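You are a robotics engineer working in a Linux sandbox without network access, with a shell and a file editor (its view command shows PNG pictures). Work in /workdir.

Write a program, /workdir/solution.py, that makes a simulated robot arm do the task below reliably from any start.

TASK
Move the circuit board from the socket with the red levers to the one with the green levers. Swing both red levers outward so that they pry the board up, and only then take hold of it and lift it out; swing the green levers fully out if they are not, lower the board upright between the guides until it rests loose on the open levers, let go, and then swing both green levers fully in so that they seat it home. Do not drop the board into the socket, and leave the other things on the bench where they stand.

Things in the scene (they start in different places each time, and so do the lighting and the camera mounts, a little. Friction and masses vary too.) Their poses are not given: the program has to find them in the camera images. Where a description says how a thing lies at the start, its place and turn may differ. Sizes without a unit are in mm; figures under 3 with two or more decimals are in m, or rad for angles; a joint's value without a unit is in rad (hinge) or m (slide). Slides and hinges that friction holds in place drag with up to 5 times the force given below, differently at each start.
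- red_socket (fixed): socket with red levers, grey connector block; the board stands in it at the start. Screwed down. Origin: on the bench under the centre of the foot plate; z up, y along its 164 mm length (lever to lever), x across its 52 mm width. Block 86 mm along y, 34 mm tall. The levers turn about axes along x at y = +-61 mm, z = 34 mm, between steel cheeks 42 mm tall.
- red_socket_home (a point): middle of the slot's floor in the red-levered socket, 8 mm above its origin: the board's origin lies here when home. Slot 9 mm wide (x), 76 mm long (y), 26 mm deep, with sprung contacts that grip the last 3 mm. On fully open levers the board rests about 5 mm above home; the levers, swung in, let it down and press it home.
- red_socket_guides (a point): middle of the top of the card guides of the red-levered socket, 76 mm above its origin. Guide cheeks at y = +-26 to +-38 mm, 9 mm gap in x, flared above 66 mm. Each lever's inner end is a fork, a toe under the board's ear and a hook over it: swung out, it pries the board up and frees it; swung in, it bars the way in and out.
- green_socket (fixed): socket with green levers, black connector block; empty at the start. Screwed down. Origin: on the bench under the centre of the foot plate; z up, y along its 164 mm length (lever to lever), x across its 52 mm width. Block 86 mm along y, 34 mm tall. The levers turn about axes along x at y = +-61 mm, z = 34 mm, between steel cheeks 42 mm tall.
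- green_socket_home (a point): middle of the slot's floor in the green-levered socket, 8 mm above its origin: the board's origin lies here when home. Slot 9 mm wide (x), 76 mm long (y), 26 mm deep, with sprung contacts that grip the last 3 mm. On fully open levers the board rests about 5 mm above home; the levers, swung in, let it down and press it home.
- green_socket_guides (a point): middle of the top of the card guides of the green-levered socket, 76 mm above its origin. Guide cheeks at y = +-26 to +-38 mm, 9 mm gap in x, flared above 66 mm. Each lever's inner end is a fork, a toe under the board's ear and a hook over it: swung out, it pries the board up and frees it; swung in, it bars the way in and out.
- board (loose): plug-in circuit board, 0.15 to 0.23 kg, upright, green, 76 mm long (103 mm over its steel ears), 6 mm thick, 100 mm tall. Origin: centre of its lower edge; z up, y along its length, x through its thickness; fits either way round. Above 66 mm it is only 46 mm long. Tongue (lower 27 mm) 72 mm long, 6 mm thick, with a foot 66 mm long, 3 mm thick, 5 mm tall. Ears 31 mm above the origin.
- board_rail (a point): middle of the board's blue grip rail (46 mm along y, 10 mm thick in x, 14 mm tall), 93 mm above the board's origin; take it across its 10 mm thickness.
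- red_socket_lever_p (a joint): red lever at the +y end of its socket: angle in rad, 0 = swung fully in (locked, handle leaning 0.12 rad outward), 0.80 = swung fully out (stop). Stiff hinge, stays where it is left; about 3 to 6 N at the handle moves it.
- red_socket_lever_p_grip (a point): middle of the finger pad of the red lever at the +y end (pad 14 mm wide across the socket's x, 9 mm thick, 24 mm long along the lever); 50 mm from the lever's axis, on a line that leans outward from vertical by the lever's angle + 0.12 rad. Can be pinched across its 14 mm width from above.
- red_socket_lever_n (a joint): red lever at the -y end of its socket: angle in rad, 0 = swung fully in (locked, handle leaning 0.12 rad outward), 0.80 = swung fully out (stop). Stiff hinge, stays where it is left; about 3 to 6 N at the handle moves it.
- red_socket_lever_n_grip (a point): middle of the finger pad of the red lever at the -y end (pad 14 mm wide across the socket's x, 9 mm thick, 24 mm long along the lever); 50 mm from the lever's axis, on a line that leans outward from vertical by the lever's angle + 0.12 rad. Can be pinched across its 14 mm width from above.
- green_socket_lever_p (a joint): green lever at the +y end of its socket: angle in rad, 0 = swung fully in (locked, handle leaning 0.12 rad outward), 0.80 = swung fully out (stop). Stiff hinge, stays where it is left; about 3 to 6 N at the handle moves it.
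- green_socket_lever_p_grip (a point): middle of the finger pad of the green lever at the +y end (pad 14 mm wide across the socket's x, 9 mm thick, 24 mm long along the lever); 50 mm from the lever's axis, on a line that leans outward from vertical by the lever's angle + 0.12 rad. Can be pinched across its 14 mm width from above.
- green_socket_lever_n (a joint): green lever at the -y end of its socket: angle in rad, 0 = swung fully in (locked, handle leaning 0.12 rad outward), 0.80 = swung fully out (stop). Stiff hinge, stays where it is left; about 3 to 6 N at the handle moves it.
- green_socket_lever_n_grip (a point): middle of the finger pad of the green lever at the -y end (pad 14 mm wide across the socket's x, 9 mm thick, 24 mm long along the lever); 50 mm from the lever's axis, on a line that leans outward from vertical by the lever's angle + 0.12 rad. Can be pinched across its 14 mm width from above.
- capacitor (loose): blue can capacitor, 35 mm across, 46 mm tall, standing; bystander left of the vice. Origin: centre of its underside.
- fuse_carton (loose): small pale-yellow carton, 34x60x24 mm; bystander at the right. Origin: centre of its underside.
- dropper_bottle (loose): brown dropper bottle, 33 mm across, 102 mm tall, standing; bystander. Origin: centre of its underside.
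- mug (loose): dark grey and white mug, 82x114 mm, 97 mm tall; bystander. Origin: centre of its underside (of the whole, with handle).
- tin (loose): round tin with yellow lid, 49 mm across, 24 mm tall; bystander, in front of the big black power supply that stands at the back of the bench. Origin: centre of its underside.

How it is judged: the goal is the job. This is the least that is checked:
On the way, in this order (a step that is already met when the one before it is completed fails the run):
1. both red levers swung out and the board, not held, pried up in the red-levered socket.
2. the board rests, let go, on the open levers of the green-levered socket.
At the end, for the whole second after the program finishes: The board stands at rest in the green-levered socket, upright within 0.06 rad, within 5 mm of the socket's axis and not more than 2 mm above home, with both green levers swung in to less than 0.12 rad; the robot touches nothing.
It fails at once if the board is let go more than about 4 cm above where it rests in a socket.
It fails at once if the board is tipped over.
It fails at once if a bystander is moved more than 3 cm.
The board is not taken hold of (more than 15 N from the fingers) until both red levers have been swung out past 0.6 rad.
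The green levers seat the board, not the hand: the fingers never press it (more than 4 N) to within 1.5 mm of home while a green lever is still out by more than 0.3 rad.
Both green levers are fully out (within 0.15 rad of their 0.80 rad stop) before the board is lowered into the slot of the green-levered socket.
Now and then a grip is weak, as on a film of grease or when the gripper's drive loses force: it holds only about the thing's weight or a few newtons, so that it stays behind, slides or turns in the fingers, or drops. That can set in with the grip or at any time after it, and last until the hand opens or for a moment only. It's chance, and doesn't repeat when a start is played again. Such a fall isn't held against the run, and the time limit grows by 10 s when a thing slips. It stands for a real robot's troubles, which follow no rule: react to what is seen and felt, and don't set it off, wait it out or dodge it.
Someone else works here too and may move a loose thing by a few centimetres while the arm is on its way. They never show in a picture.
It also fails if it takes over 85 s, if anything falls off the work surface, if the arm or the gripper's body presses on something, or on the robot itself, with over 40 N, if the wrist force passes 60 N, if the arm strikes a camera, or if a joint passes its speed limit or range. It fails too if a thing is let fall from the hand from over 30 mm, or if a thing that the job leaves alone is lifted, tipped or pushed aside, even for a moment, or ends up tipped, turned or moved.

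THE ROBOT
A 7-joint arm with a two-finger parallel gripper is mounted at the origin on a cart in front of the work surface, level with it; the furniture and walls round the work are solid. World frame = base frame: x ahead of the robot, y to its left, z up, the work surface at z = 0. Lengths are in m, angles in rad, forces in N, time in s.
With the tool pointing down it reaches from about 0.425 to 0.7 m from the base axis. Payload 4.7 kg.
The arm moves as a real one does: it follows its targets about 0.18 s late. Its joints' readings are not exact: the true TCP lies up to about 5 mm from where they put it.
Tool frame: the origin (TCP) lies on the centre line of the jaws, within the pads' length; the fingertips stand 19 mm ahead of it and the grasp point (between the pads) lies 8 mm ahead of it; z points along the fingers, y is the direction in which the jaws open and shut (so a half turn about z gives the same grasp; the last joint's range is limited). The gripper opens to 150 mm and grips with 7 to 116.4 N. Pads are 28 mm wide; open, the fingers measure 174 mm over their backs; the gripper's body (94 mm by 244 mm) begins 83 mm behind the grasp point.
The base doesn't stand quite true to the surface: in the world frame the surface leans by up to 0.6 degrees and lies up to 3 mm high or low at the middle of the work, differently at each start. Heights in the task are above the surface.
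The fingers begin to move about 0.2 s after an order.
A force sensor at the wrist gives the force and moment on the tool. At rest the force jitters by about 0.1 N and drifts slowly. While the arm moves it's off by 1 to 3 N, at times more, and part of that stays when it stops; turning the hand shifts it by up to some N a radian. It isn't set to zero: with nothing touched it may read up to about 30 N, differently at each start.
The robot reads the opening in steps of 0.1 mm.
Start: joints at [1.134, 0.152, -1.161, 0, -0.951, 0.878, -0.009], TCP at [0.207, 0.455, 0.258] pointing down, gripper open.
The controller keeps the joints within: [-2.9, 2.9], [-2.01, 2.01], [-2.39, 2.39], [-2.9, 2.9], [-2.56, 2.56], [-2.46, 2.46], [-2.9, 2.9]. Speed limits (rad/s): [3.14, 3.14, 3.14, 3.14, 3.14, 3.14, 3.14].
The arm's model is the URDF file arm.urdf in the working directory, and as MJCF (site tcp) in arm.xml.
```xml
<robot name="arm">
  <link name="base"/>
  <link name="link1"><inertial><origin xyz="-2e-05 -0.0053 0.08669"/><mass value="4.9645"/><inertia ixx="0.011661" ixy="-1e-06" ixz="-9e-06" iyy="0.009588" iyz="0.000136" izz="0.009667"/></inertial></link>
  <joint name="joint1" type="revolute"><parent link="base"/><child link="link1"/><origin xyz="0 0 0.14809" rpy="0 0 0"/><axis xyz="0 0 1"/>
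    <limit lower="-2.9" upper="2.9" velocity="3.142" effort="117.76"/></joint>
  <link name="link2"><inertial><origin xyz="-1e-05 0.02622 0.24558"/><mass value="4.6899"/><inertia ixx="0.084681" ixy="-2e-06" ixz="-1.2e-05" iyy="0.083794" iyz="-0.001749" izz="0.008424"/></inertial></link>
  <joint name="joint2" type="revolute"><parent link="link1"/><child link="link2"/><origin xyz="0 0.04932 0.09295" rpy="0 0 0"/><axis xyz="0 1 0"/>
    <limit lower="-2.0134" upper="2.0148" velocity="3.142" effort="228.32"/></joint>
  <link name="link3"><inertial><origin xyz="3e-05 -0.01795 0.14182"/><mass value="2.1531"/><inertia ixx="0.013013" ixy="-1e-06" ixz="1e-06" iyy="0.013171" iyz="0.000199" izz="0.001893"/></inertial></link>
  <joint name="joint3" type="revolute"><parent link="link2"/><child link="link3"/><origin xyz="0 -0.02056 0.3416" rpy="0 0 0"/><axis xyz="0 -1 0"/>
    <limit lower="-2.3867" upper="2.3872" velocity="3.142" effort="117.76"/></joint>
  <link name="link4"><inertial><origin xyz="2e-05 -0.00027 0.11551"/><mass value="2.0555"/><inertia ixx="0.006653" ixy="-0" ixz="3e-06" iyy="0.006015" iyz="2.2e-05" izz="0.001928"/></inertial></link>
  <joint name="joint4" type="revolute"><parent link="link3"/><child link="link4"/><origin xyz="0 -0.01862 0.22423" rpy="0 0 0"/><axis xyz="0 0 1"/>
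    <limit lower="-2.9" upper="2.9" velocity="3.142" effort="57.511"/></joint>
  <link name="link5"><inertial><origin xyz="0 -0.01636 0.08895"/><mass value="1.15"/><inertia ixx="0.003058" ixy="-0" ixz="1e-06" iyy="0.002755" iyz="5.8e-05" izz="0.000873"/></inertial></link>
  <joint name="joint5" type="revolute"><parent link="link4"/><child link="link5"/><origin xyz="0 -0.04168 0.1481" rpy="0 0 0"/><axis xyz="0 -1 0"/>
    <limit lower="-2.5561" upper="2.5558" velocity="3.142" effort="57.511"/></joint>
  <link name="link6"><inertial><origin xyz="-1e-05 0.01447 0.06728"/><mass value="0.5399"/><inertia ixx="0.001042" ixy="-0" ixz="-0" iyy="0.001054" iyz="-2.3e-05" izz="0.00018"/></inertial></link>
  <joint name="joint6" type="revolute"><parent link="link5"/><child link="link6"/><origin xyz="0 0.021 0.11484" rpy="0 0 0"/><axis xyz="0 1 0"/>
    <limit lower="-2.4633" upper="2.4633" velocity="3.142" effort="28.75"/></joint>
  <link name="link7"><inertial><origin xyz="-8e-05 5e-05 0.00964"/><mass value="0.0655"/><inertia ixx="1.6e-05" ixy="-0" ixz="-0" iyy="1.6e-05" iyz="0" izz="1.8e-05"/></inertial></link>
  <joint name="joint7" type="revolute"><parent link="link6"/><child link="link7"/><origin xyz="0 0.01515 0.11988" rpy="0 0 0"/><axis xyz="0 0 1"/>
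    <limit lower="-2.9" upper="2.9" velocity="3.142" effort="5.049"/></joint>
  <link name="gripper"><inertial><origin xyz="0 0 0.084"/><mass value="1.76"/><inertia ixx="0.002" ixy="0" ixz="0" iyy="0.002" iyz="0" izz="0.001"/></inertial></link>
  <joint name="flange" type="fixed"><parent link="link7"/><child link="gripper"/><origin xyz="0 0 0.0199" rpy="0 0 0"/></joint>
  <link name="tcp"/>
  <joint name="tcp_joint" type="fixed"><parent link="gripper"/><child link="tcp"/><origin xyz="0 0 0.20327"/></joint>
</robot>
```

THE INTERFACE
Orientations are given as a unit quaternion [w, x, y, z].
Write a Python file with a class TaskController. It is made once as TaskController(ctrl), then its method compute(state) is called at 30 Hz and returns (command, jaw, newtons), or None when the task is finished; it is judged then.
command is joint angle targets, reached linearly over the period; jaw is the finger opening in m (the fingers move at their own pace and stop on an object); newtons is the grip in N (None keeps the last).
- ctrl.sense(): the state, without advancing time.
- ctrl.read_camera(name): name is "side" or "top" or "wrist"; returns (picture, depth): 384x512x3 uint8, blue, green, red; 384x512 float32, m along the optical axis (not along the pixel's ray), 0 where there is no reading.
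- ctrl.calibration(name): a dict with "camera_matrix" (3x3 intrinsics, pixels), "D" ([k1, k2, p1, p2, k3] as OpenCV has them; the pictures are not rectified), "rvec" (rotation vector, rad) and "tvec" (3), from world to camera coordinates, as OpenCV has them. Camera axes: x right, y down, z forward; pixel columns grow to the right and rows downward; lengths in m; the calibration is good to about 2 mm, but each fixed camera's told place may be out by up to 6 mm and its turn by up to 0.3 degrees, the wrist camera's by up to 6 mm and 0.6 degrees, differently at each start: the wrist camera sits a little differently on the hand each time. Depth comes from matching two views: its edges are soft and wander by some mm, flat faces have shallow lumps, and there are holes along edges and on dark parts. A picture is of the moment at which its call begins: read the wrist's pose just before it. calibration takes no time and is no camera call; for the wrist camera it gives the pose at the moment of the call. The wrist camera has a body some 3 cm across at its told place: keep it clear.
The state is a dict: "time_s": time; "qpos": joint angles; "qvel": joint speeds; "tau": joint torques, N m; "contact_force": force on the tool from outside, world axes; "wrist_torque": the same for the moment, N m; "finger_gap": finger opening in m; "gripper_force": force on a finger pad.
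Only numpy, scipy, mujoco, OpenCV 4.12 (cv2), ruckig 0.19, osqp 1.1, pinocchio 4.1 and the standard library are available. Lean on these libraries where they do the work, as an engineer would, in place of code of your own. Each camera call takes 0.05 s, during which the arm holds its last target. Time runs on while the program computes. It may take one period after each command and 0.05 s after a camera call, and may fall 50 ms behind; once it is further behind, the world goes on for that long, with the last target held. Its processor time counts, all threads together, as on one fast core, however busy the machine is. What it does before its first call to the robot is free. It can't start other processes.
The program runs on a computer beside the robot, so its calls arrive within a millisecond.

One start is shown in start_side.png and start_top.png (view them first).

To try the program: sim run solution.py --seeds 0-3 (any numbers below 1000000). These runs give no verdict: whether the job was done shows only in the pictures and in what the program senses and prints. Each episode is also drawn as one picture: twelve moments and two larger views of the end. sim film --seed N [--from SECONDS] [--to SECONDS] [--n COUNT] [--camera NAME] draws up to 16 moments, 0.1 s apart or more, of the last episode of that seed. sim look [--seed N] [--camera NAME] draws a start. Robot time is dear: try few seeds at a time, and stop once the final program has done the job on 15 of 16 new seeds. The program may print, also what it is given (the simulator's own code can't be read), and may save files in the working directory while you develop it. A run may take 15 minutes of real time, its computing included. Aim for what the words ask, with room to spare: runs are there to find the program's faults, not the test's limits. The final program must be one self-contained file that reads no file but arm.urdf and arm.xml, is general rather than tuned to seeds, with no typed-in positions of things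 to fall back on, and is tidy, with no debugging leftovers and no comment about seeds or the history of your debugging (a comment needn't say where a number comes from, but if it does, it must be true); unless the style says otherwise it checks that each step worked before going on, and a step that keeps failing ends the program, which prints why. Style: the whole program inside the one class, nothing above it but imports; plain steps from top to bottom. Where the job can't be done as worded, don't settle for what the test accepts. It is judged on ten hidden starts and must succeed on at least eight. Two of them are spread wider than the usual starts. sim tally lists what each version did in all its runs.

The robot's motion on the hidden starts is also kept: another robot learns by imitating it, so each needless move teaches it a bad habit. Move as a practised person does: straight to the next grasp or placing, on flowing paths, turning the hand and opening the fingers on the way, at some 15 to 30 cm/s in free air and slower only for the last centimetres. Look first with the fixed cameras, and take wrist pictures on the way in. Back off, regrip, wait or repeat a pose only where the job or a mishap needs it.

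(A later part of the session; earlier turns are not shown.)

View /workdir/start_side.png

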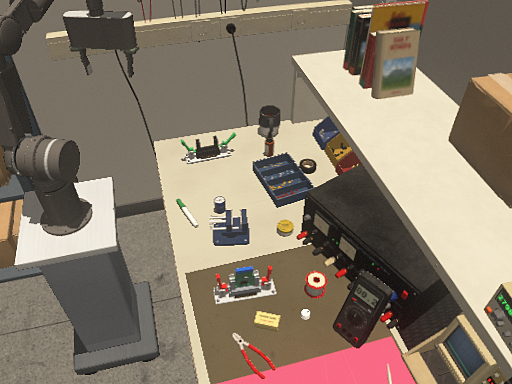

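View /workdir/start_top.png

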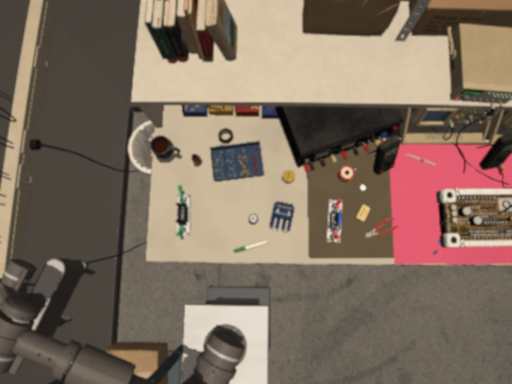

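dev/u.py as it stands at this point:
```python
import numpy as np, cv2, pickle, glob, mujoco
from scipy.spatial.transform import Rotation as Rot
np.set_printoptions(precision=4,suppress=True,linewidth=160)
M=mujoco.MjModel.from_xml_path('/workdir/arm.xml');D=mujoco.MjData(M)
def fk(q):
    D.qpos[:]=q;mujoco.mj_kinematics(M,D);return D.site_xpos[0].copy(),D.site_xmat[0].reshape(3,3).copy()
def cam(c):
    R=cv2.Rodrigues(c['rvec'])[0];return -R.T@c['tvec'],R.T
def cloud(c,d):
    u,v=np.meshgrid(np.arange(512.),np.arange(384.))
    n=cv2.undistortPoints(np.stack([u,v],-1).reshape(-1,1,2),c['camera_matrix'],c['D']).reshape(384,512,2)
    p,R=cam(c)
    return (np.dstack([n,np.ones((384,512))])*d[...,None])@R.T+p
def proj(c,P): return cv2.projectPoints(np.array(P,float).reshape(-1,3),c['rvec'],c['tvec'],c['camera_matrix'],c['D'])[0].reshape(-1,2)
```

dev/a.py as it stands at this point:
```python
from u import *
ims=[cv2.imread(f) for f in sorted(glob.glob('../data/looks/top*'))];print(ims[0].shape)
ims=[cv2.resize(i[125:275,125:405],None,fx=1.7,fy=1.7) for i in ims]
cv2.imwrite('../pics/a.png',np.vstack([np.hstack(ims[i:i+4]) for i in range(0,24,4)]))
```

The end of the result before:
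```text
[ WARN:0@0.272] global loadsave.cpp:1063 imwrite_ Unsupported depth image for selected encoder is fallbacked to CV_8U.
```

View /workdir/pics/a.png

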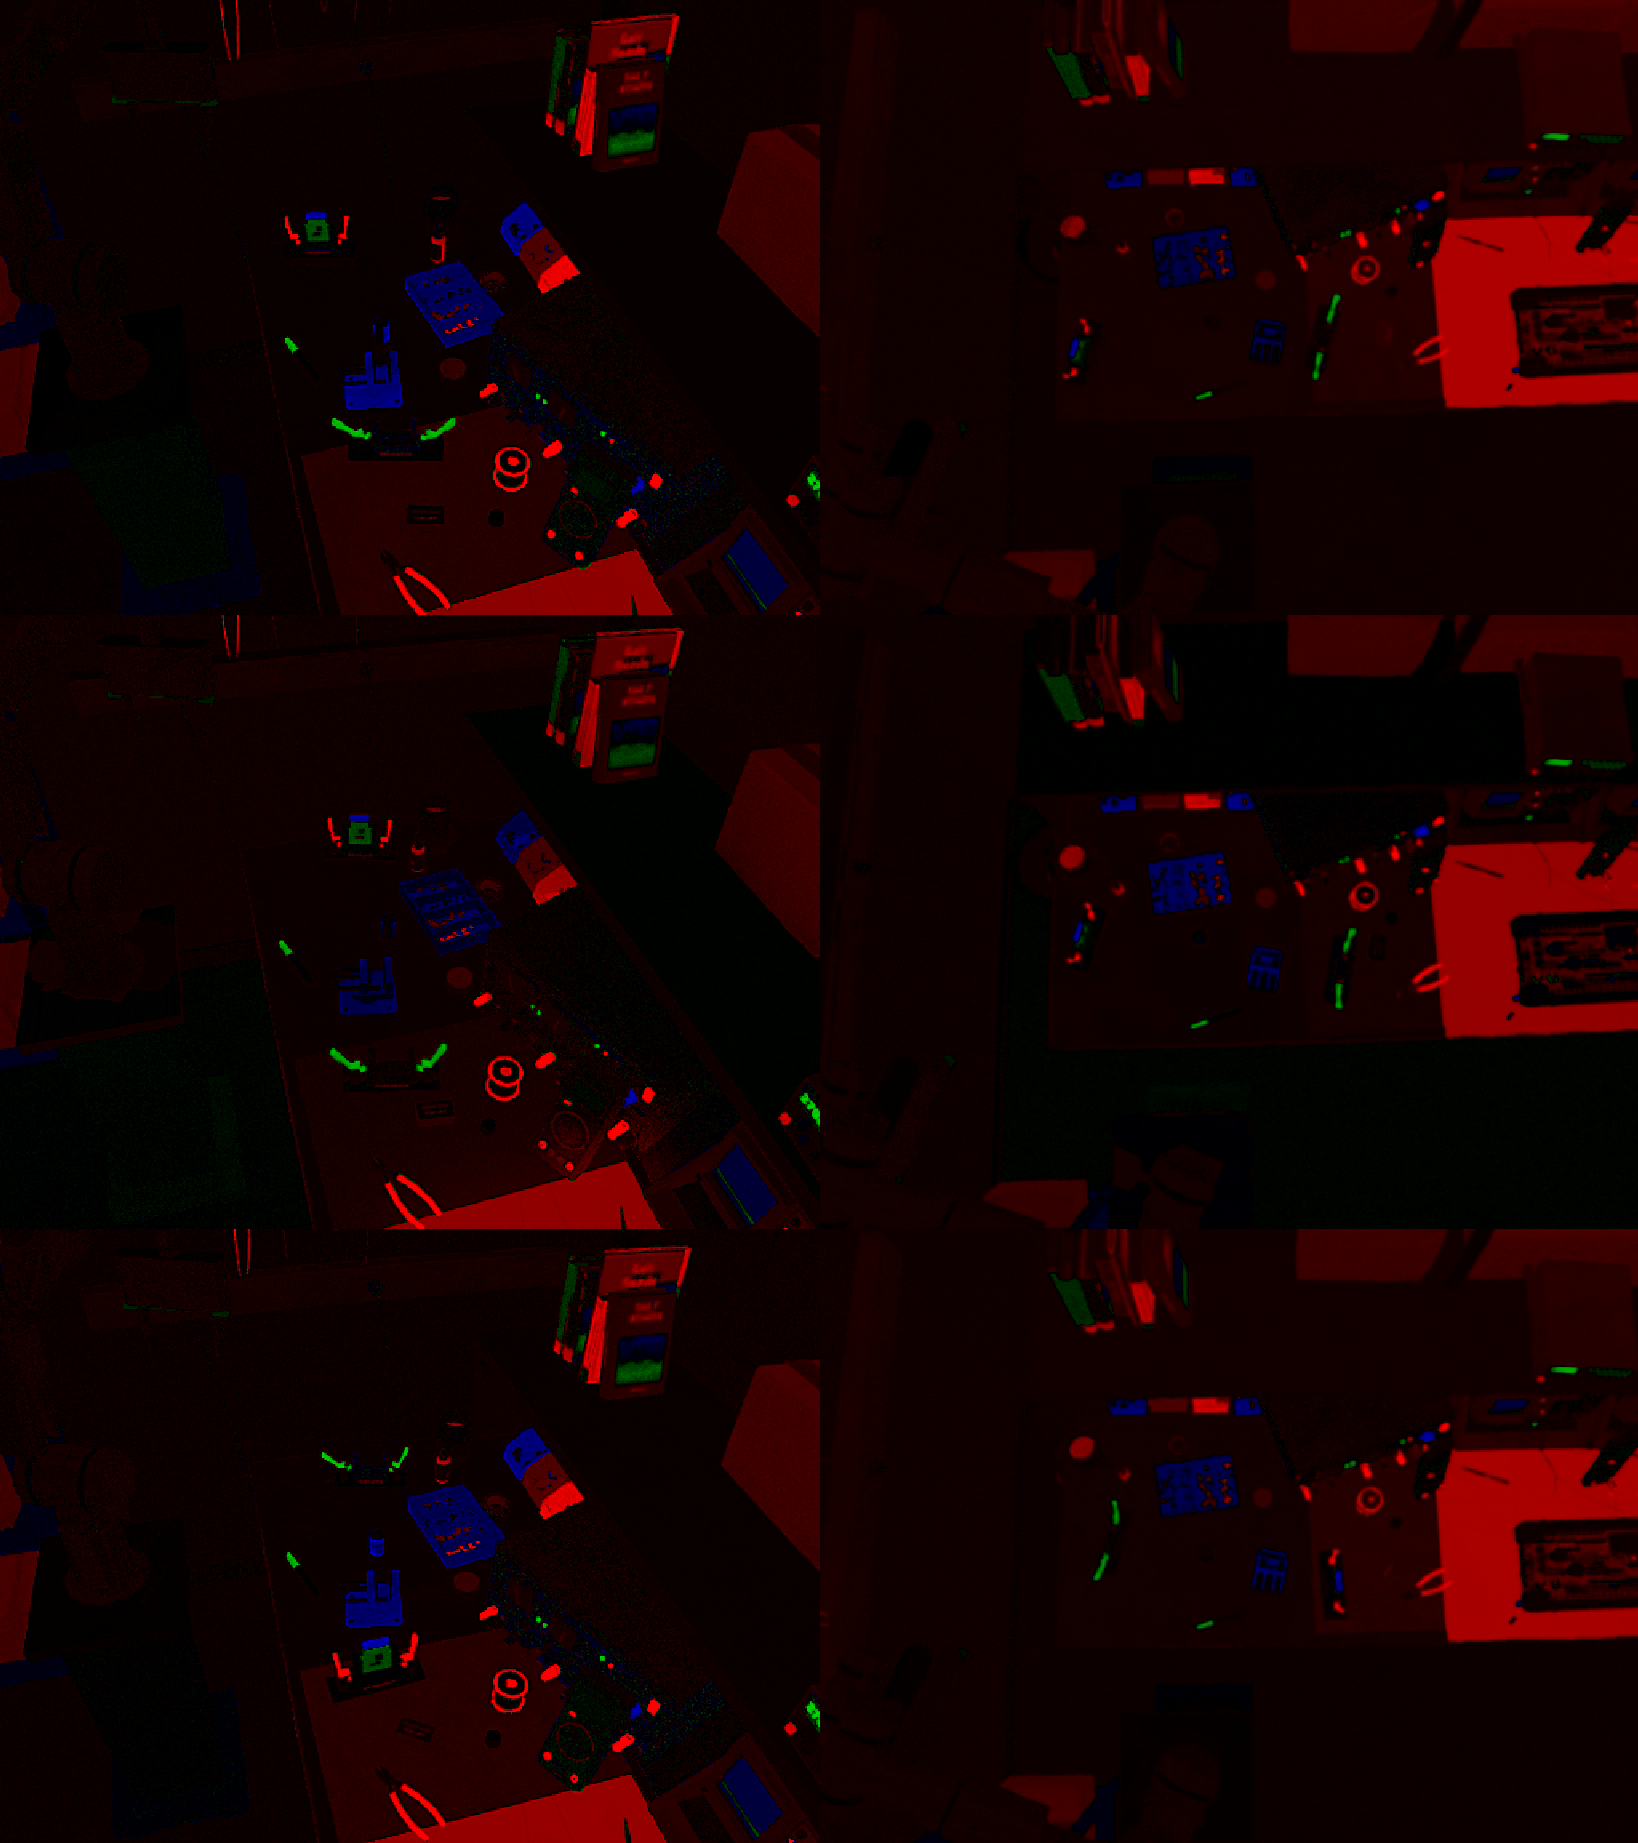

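```bash
cd /workdir; cat > dev/hover.py <<'E'
import itertools, pickle
import numpy as np, cv2, mujoco, ruckig
from scipy.spatial.transform import Rotation
class TaskController:
    def __init__(s, ctrl):
        s.c=ctrl
        s.M=mujoco.MjModel.from_xml_path('arm.xml');s.D=mujoco.MjData(s.M)
        s.legs=[];s.jaw=.15;s.log=[];s.pics=[];s.g=None
    def fk(s,q):
        s.D.qpos[:]=q;mujoco.mj_kinematics(s.M,s.D);mujoco.mj_comPos(s.M,s.D)
        return s.D.site_xpos[0].copy(),s.D.site_xmat[0].reshape(3,3).copy()
    def ik(s,pose):
        R=Rotation.from_euler('z',pose[3]).as_matrix()@np.diag([-1.,1,-1]);q=s.q.copy();J=np.zeros((6,7))
        for i in range(3):
            p,Rn=s.fk(q);mujoco.mj_jacSite(s.M,s.D,J[:3],J[3:],0)
            e=np.r_[pose[:3]-p,Rotation.from_matrix(R@Rn.T).as_rotvec(),.82*q[2]-q[4]]
            A=np.vstack([J,[0,0,-.82,0,1,0,0]])
            q+=np.linalg.solve(A.T@A+1e-5*np.eye(7),A.T@e)
        return q
    def compute(s, st):
        s.st=st
        if s.g is None:
            s.q=st['qpos'].copy();p,R=s.fk(s.q);s.goal=np.r_[p,np.arctan2(-R[1,0],-R[0,0])];s.g=s.run()
        try: next(s.g)
        except StopIteration:
            pickle.dump((s.log,s.pics),open('/workdir/data/h_%d.pkl'%int(abs(s.pics[0]['cal']['tvec'][0])*1e6),'wb'));return None
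        pose=s.goal.copy()
        for l in s.legs:
            l[0]+=1/30;pose-=l[1]*(1-l[2].at_time(min(l[0],l[2].duration))[0][0])
        s.legs=[l for l in s.legs if l[0]<l[2].duration]
        s.q=s.ik(pose);s.log.append(dict(st,cmd=s.q,pose=pose))
        return s.q,s.jaw,20
    def move(s,t,v=.28,wait=0):
        d=np.array(t)-s.goal;L=max(np.linalg.norm(d[:3]),abs(d[3])*.2,1e-4);s.goal=np.array(t)
        i=ruckig.InputParameter(1);i.current_position=[0];i.target_position=[1];i.max_velocity=[v/L];i.max_acceleration=[.8/L];i.max_jerk=[6/L]
        tr=ruckig.Trajectory(1);ruckig.Ruckig(1).calculate(i,tr);s.legs.append([0,d,tr])
        k=0
        while s.legs:
            k+=1
            if wait<0 and k%8==0: s.snap('wrist')
            yield
        for _ in range(abs(wait)): yield
    def snap(s,n):
        st=s.c.sense();c=s.c.calibration(n);im,d=s.c.read_camera(n);s.pics.append(dict(name=n,cal=c,im=im,d=d,st=st));return s.pics[-1]
    def find(s,top,side,col):
        def tint(img):
            b,g,r=cv2.split(img.astype(np.float32))
            own,rest=(r,np.maximum(g,b)) if col=='red' else (g,np.maximum(r,b))
            return (own-rest)/(own+25)
        n,l,stt,cen=cv2.connectedComponentsWithStats((tint(top['im'])>(.33 if col=='red' else .2)).astype(np.uint8))
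        cen=cen[(stt[:,4]>4)&(stt[:,4]<200)];c=top['cal'];R=cv2.Rodrigues(c['rvec'])[0];o=-R.T@c['tvec']
        r=np.c_[cv2.undistortPoints(cen.reshape(-1,1,2),c['camera_matrix'],c['D']).reshape(-1,2),np.ones(len(cen))]@R
        P=o+r*((.06-o[2])/r[:,2:]);P=P[(P[:,0]<.68)&(abs(P[:,1])<.45)]
        ts=cv2.dilate(tint(side['im']),np.ones((7,7)));best=[];c=side['cal']
        for a,b in itertools.permutations(P,2):
            if .11<np.linalg.norm(a-b)<.19 and b[0]-a[0]>.1:
                px=cv2.projectPoints(np.array([a,b]),c['rvec'],c['tvec'],c['camera_matrix'],c['D'])[0].reshape(2,2).astype(int)
                best.append((ts[px[:,1],px[:,0]].min(),*(a+b)[:2]/2,np.arctan2(*(b-a)[1::-1])))
        print(col,np.round(best,3));return max(best)[1:]
    def run(s):
        top=s.snap('top');side=s.snap('side');s.snap('wrist')
        S=sorted([s.find(top,side,c) for c in('red','green')],key=lambda a:-a[1]);s.jaw=0.
        for x,y,a in S:
            def at(u,v,z,da=0): return [x+u*np.cos(a)-v*np.sin(a),y+u*np.sin(a)+v*np.cos(a),z,a+da]
            yield from s.move(at(-.05,.12,.18),wait=15);s.snap('wrist')
            yield from s.move(at(-.05,0,.14),wait=15);s.snap('wrist');s.snap('side')
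            yield from s.move(at(-.05,-.12,.18),wait=-15);s.snap('wrist')
        yield from s.move(at(0,-.03,.15,1.57),wait=15);s.snap('wrist');s.snap('side')
E
sim run dev/hover.py --seeds 1-2; ls data pics
cd dev; cat > a.py <<'E'
from u import *
import matplotlib
E
python3 a.py
```

```text
seed 1: ran (15.15 s)
  peaks (forces smoothed over 0.04 s; joint_speed as a share of its limit): {'wrist_N': 5.01, 'joint_speed': 0.42}
  printed:
    red [[ 0.073  0.606 -0.341  0.608]
     [ 0.754  0.593 -0.418 -0.457]
     [ 0.764  0.478 -0.408  0.308]]
    green [[-0.048  0.555  0.28  -0.06 ]]
seed 2: ran (14.62 s)
  peaks (forces smoothed over 0.04 s; joint_speed as a share of its limit): {'wrist_N': 5.67, 'joint_speed': 0.41}
  printed:
    red [[ 0.841  0.481  0.249 -0.28 ]
     [ 0.828  0.477  0.258 -0.398]]
    green [[ 0.484  0.499 -0.345 -0.313]]
seed 1 drawn, picture: /workdir/pics/film_8_1.png
seed 2 drawn, picture: /workdir/pics/film_8_2.png
2 run
data:
g_110710.pkl
g_117221.pkl
g_119039.pkl
g_120129.pkl
g_121124.pkl
g_122356.pkl
h_110710.pkl
h_122356.pkl
looks

pics:
a.png
b.png
film_8_1.png
film_8_2.png
Traceback (most recent call last):
  File "/workdir/dev/a.py", line 2, in <module>
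    import matplotlib
ModuleNotFoundError: No module named 'matplotlib'
```

```bash
cd /workdir/dev; cat >> u.py <<'E'
def plot(t,panels,path,W=1800,H=230,marks=()):
    out=[];t=np.array(t)
    for name,Y in panels:
        Y=np.array(Y,float).reshape(len(t),-1);im=np.full((H,W,3),255,np.uint8);lo,hi=Y.min(),Y.max()+1e-9
        X=lambda t:60+(t-t0)/(t1-t0)*(W-70);t0,t1=t[0],t[-1];V=lambda y:H-12-(y-lo)/(hi-lo)*(H-24)
        step=10**np.floor(np.log10((hi-lo)/2));step*=(1 if (hi-lo)/step<10 else 2)
        for y in np.arange(np.ceil(lo/step),hi/step)*step:
            cv2.line(im,(60,int(V(y))),(W,int(V(y))),(220,)*3);cv2.putText(im,'%g'%round(y,4),(2,int(V(y))+4),0,.4,(0,0,0))
        for s in range(int(t0)+1,int(t1)+1):
            cv2.line(im,(int(X(s)),0),(int(X(s)),H),(225,)*3);cv2.putText(im,str(s),(int(X(s)),H-2),0,.4,(0,0,0))
        for k in range(Y.shape[1]):
            cv2.polylines(im,[np.c_[X(t),V(Y[:,k])].astype(np.int32)],0,[(0,0,220),(0,150,0),(220,0,0),(0,0,0),(200,0,200),(0,160,200),(160,160,0)][k],1,cv2.LINE_AA)
        cv2.putText(im,name,(70,16),0,.55,(0,0,0));im[-1]=0;out.append(im)
    cv2.imwrite(path,np.vstack(out))
E
cat > a.py <<'E'
from u import *
log,pics=pickle.load(open('../data/h_110710.pkl','rb'))
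t=[l['time_s'] for l in log];P=np.array([fk(l['qpos'])[0] for l in log]);C=np.array([l['pose'][:3] for l in log])
Cd=np.array([np.interp(np.array(t)-.2,t,C[:,k]) for k in range(3)]).T
plot(t,[('pos',P),('err delayed mm',np.clip((P-Cd)*1e3,-5,5)),('qerr',np.clip([l['qpos']-l['cmd'] for l in log],-.004,.004)),('F',[l['contact_force']-log[0]['contact_force'] for l in log]),('gap',[l['finger_gap'] for l in log]),('q',[l['qpos'] for l in log])],'../pics/b.png')
w=[p['im'] for p in pics if p['name']=='wrist' and abs(p['st']['qvel']).max()<.03];print(len(w))
w=(w+w)[:9]
cv2.imwrite('../pics/a.png',cv2.resize(np.vstack([np.hstack([i[:290] for i in w[i:i+3]]) for i in (0,3,6)]),None,fx=1.3,fy=1.3))
E
python3 a.py
```

View /workdir/pics/a.png

View /workdir/pics/b.png

```text
7
```

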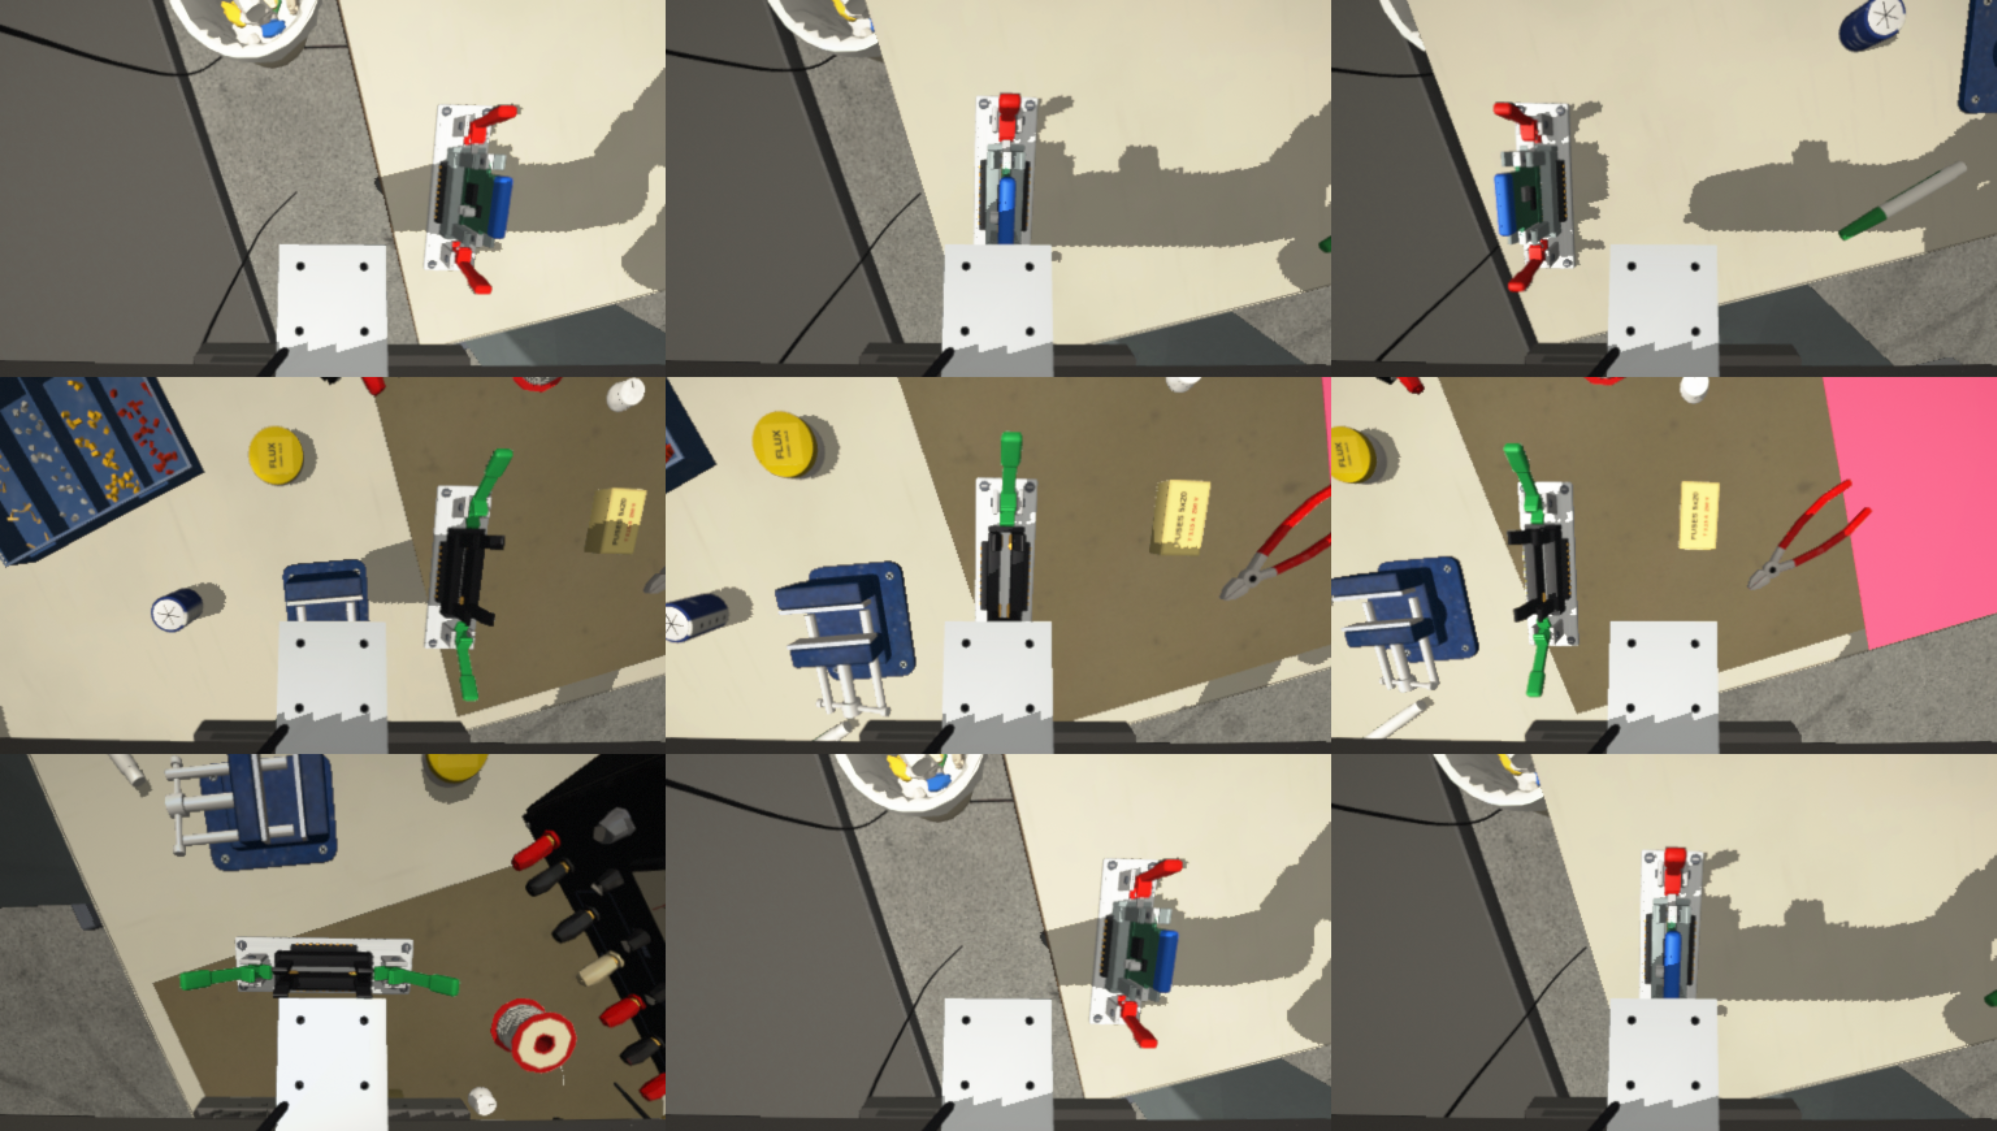

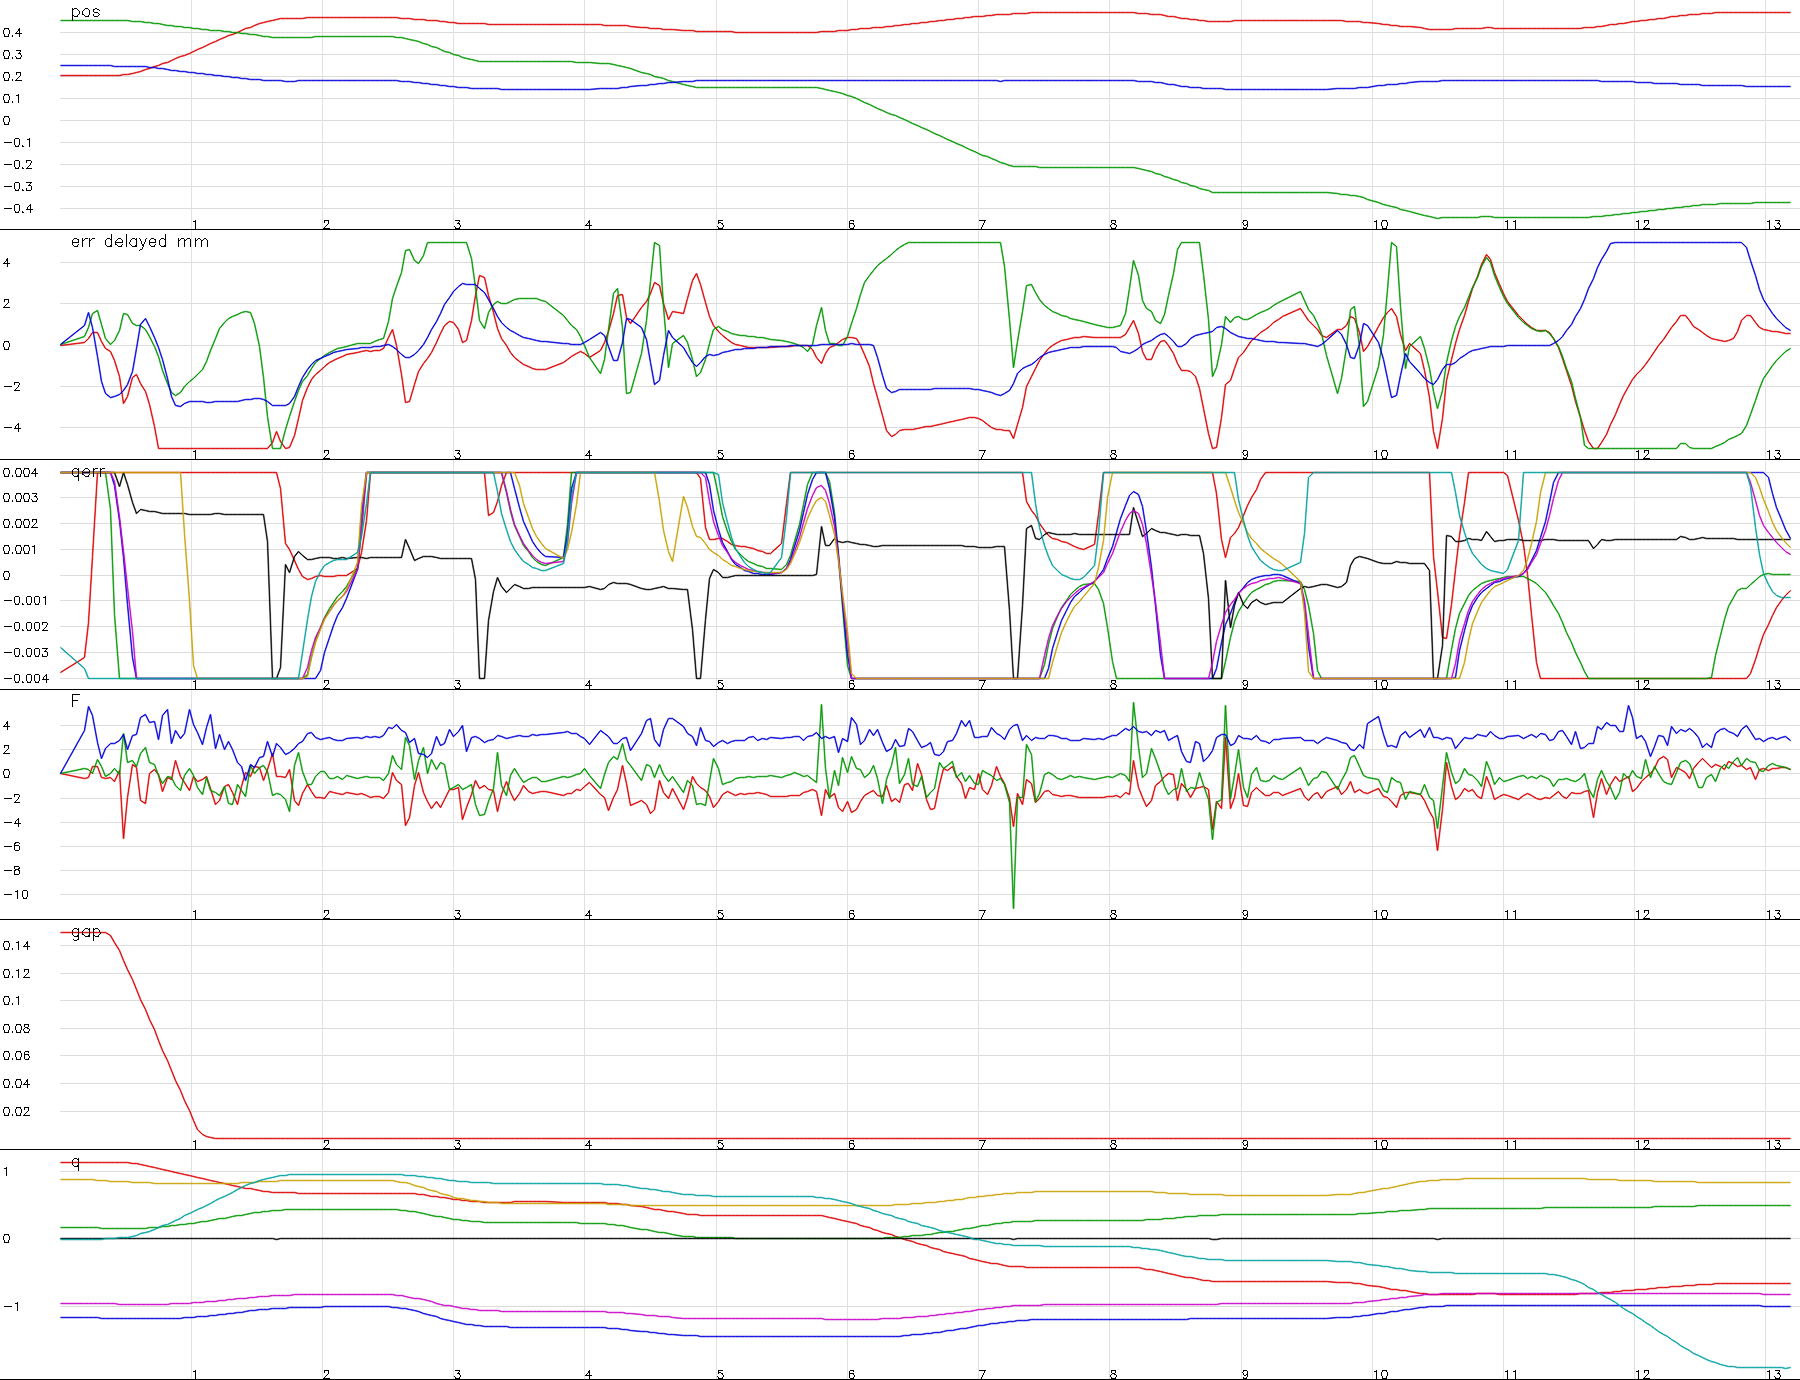

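```bash
cd /workdir/dev; cat > a.py <<'E'
from u import *
log,pics=pickle.load(open('../data/h_110710.pkl','rb'))
w=[p['im'] for p in pics if p['name']=='wrist' and abs(p['st']['qvel']).max()<.03]
z=lambda i,u,v0=50:cv2.resize(w[i][v0:v0+205,u-40:u+40],None,fx=5,fy=5,interpolation=cv2.INTER_CUBIC)
g=lambda a:(255*(a/255.)**.65).astype(np.uint8)
cv2.imwrite('../pics/a.png',g(np.hstack([z(0,362),z(1,262),z(2,158),z(3,362),z(4,262)])))
s=[p for p in pics if p['name']=='side'][1:];o=[]
for p in s:
    u,v=proj(p['cal'],fk(p['st']['qpos'])[0])[0].astype(int);o.append(cv2.resize(p['im'][max(v-50,0):max(v-50,0)+120,u-55:u+55],None,fx=6,fy=6,interpolation=cv2.INTER_CUBIC))
cv2.imwrite('../pics/b.png',g(np.hstack(o)))
E
python3 a.py
cat > holes.py <<'E'
from u import *
import itertools
K=np.array([[277.60680771,0,254.29514352],[0,277.60680771,185.45413115],[0,0,1]]);DD=np.array([-0.03147275,0,0,0,0])
def holes(im):
    g=cv2.cvtColor(im[150:310,180:330],cv2.COLOR_BGR2GRAY)
    bg=cv2.morphologyEx(g,cv2.MORPH_CLOSE,np.ones((13,13))).astype(float)
    dark=1-g/(bg+1)
    n,l,st,c=cv2.connectedComponentsWithStats((dark>.45).astype(np.uint8))
    o=[]
    for i in range(1,n):
        if 18<st[i,4]<70 and max(st[i,2:4])<11:
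            w=cv2.dilate((l==i).astype(np.uint8),np.ones((3,3)))*np.clip(dark-.2,0,.5);v,u=np.nonzero(w);o.append([np.average(u,weights=w[v,u])+180,np.average(v,weights=w[v,u])+150])
    o=np.array(o)
    if len(o)!=4: return None
    m=o.mean(0);return o[np.argsort((o[:,0]>m[0])+2*(o[:,1]>m[1]))]
if __name__=='__main__':
    from scipy.optimize import least_squares
    H=[holes(cv2.imread(f)) for f in sorted(glob.glob('../data/looks/wrist*'))];print(sum(h is None for h in H))
    H=np.array([h for h in H if h is not None]);N=cv2.undistortPoints(H.reshape(-1,1,2),K,DD).reshape(-1,4,2)
    print(H.mean(0))
    for f in glob.glob('../data/g_*'):
        c,im,d=pickle.load(open(f,'rb'))['wrist'];h=holes(im)
        m=np.zeros(d.shape,np.uint8);cv2.fillConvexPoly(m,cv2.convexHull(h.astype(np.int32)),1);v,u=np.nonzero(m&(d>0))
        k=np.linalg.lstsq(np.c_[u,v,u*0+1],1/d[v,u],rcond=None)[0];z=1/(np.c_[h,np.ones(4)]@k)
        P=np.c_[cv2.undistortPoints(h.reshape(-1,1,2),K,DD).reshape(4,2),np.ones(4)]*z[:,None]
        print(z,[round(np.linalg.norm(P[a]-P[b])*1e3,2) for a,b in((0,1),(2,3),(0,2),(1,3))])
    n=len(N)
    def res(x):
        P=x[:12].reshape(4,3);t=x[12:].reshape(n,1,3);Q=P-t
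        return np.r_[((Q[...,:2]/Q[...,2:]-N)*277).ravel(),t.mean((0,1))*1e5,(P[:,2].mean()-.087)*1e5]
    r=least_squares(res,np.r_[(np.c_[N.mean(0),np.ones(4)]*.087).ravel(),np.zeros(3*n)],x_scale=1e-3)
    t=r.x[12:].reshape(n,3)*1e3;P=r.x[:12].reshape(4,3);print(P*1e3,r.fun.std(),t.std(0),t.min(0),t.max(0),np.sort(np.linalg.norm(t,axis=1)).round(1))
    print([round(np.linalg.norm(P[a]-P[b])*1e3,2) for a,b in((0,1),(2,3),(0,2),(1,3))])
E
python3 holes.py
```

View /workdir/pics/a.png

View /workdir/pics/b.png

```text
41
[[226.3671 193.599 ]
 [275.9722 193.5709]
 [225.6328 244.0896]
 [276.6571 244.0552]]
Traceback (most recent call last):
  File "/workdir/dev/holes.py", line 23, in <module>
    m=np.zeros(d.shape,np.uint8);cv2.fillConvexPoly(m,cv2.convexHull(h.astype(np.int32)),1);v,u=np.nonzero(m&(d>0))
                                                                     ^^^^^^^^
AttributeError: 'NoneType' object has no attribute 'astype'
```

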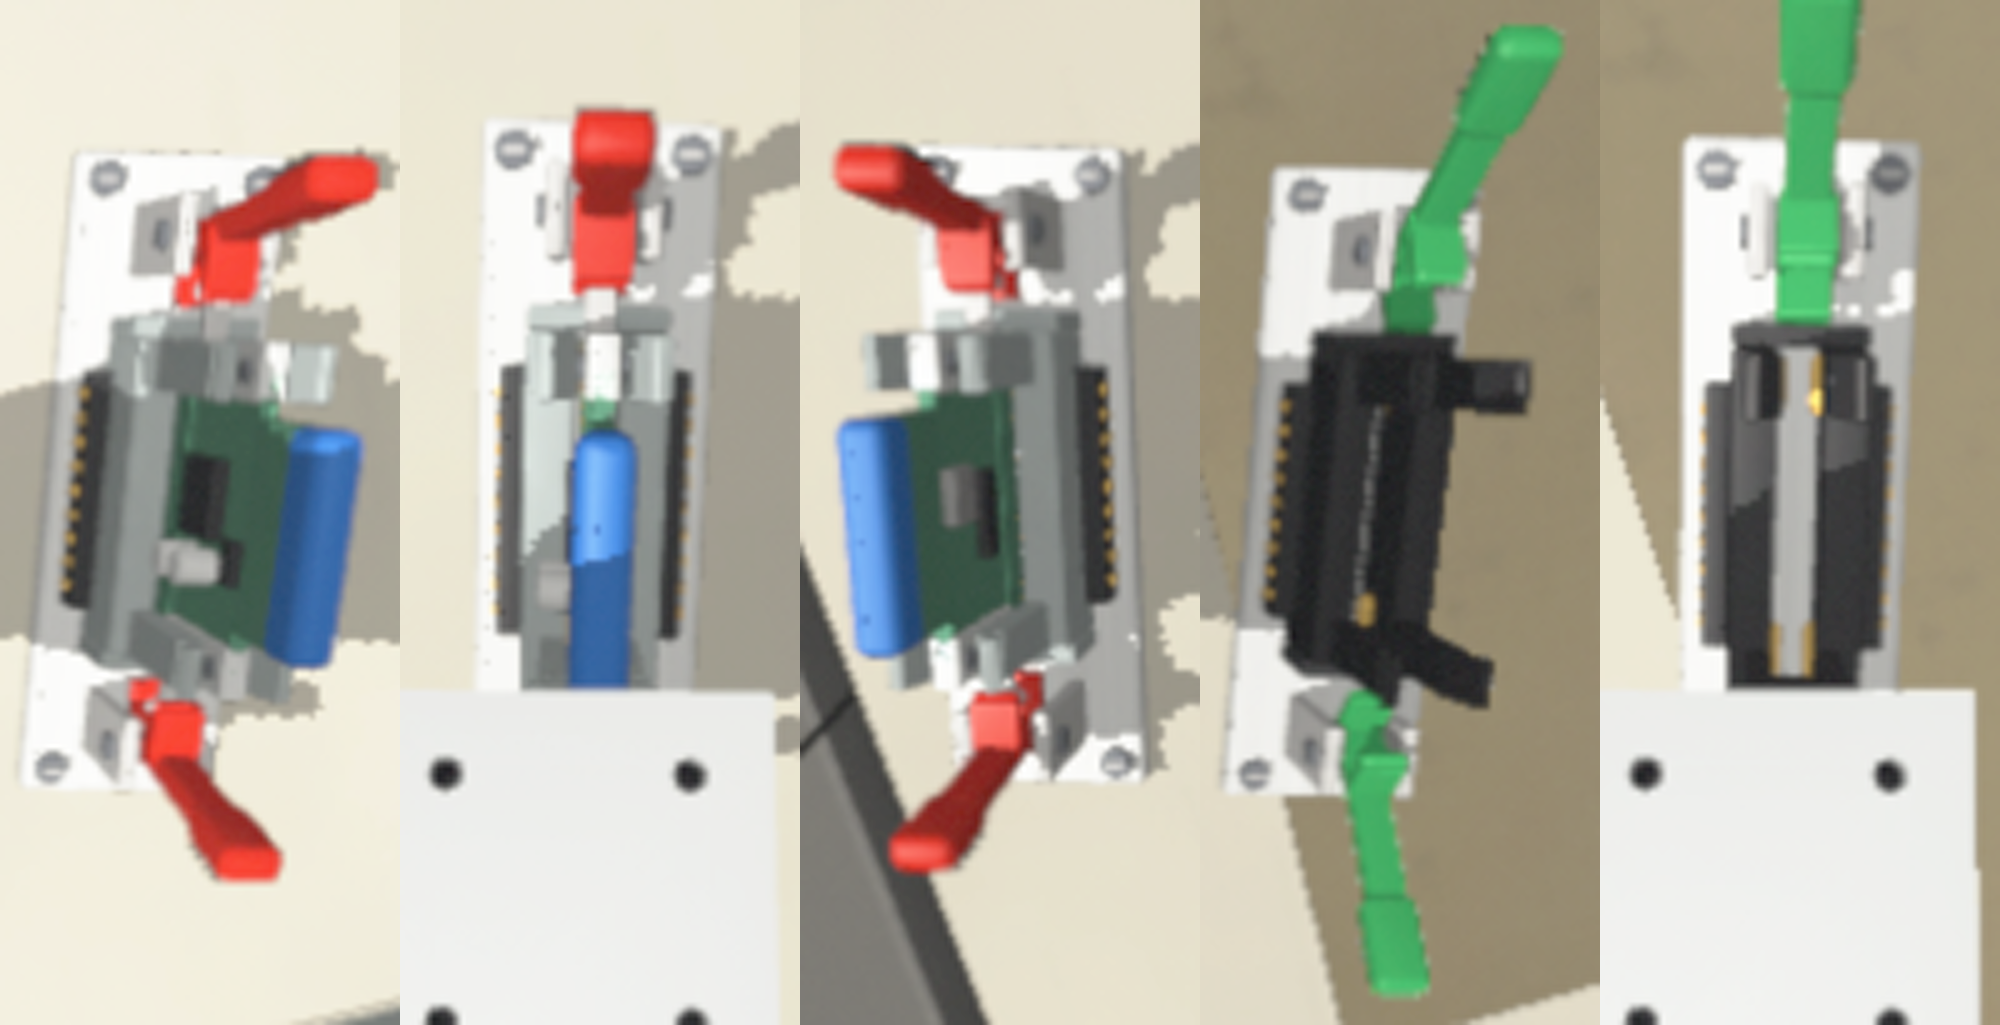

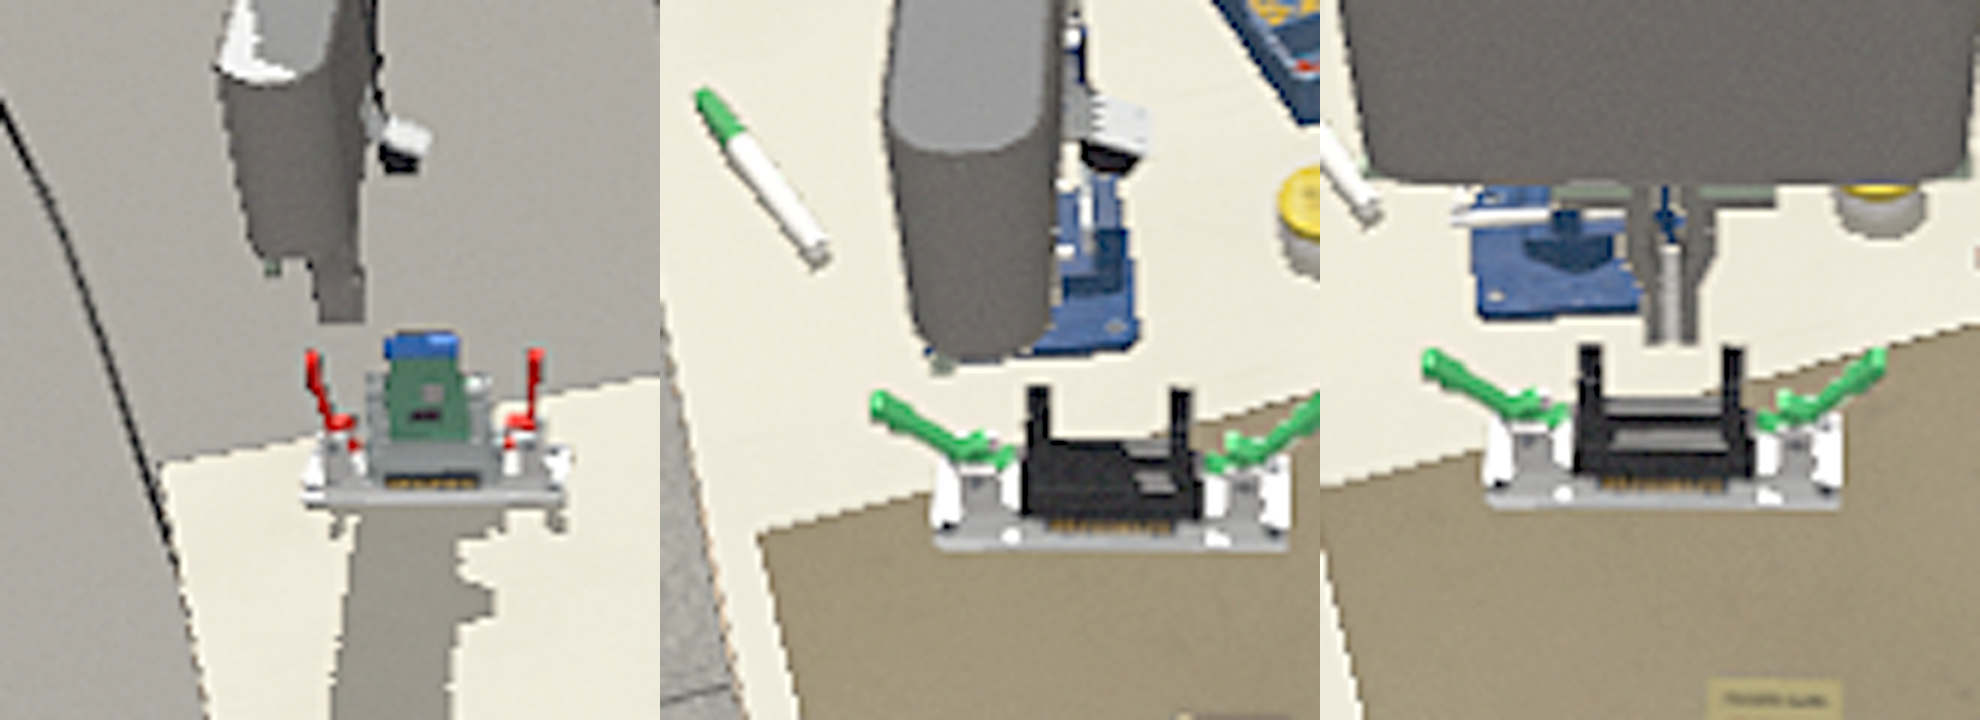

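```bash
cd /workdir/dev; python3 - <<'E'
from u import *
for f in sorted(glob.glob('../data/looks/wrist*'))[:10]:
    im=cv2.imread(f)
    g=cv2.cvtColor(im[150:310,180:330],cv2.COLOR_BGR2GRAY)
    bg=cv2.morphologyEx(g,cv2.MORPH_CLOSE,np.ones((13,13))).astype(float)
    n,l,st,c=cv2.connectedComponentsWithStats((1-g/(bg+1)>.45).astype(np.uint8));print([s.tolist()+[int(bg[int(v),int(u)])] for s,(u,v) in zip(st[1:],c[1:]) if s[4]>8])
E
```

```text
[[134, 0, 16, 21, 215, 119], [0, 27, 4, 11, 26, 126], [40, 35, 7, 6, 30, 241], [89, 34, 7, 6, 31, 242], [1, 38, 11, 17, 87, 78], [0, 52, 3, 8, 15, 115], [90, 83, 7, 7, 36, 185], [40, 84, 6, 6, 33, 234], [115, 91, 4, 8, 9, 128], [0, 100, 35, 60, 549, 49]]
[[135, 0, 15, 22, 205, 105], [0, 25, 3, 7, 14, 130], [2, 37, 10, 13, 77, 79], [42, 39, 7, 6, 30, 241], [91, 39, 6, 7, 28, 241], [0, 51, 3, 8, 16, 111], [23, 69, 4, 4, 9, 131], [41, 88, 6, 7, 34, 247], [91, 88, 6, 7, 34, 192], [113, 88, 8, 17, 25, 127], [0, 104, 35, 56, 530, 47]]
[[134, 2, 16, 22, 215, 126], [0, 30, 3, 7, 9, 155], [7, 40, 4, 10, 30, 133], [37, 50, 6, 7, 30, 163], [85, 50, 6, 7, 33, 166], [0, 53, 3, 7, 12, 136], [36, 99, 7, 7, 35, 171], [85, 99, 7, 7, 33, 174], [0, 115, 31, 45, 409, 63]]
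[[134, 2, 16, 22, 215, 139], [50, 40, 5, 6, 25, 239], [96, 40, 6, 6, 27, 239], [49, 87, 6, 6, 27, 244], [97, 87, 6, 6, 26, 243], [26, 102, 18, 16, 138, 154], [7, 143, 12, 17, 102, 62]]
[[133, 1, 17, 23, 231, 149], [89, 39, 6, 6, 28, 241], [0, 40, 10, 19, 101, 123], [41, 40, 6, 6, 30, 242], [111, 87, 11, 25, 131, 154], [40, 89, 6, 6, 32, 191], [90, 88, 6, 7, 33, 193], [0, 105, 35, 55, 515, 62]]
[[134, 1, 16, 22, 216, 144], [34, 27, 7, 6, 33, 239], [86, 27, 6, 6, 29, 240], [7, 39, 4, 9, 25, 144], [0, 52, 5, 7, 15, 144], [33, 79, 7, 7, 38, 204], [86, 79, 7, 7, 39, 207], [109, 81, 4, 8, 14, 159], [0, 95, 27, 41, 348, 150]]
[[135, 0, 15, 22, 197, 135], [43, 31, 6, 6, 26, 171], [92, 31, 6, 6, 27, 179], [42, 81, 7, 6, 31, 174], [93, 80, 6, 7, 31, 178], [17, 96, 20, 18, 171, 150], [2, 123, 14, 26, 143, 75], [0, 155, 5, 5, 23, 63]]
[[132, 0, 18, 24, 254, 130], [35, 25, 6, 7, 31, 142], [85, 26, 7, 6, 31, 145], [0, 37, 8, 17, 80, 133], [33, 76, 7, 7, 37, 150], [85, 76, 7, 7, 39, 154], [0, 92, 28, 43, 364, 109], [0, 154, 5, 6, 25, 96]]
[[135, 1, 15, 21, 204, 121], [53, 36, 6, 7, 35, 233], [105, 37, 6, 6, 32, 232], [7, 39, 4, 8, 22, 119], [0, 52, 2, 6, 9, 120], [52, 89, 6, 7, 37, 249], [105, 89, 7, 7, 37, 246], [27, 106, 19, 18, 161, 144], [7, 135, 16, 25, 212, 58]]
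[[133, 2, 17, 23, 235, 141], [0, 40, 10, 17, 90, 117], [40, 43, 6, 7, 35, 236], [91, 43, 6, 7, 34, 237], [21, 74, 2, 6, 10, 147], [39, 95, 6, 7, 35, 243], [91, 95, 7, 7, 39, 246], [1, 112, 32, 44, 387, 61]]
```

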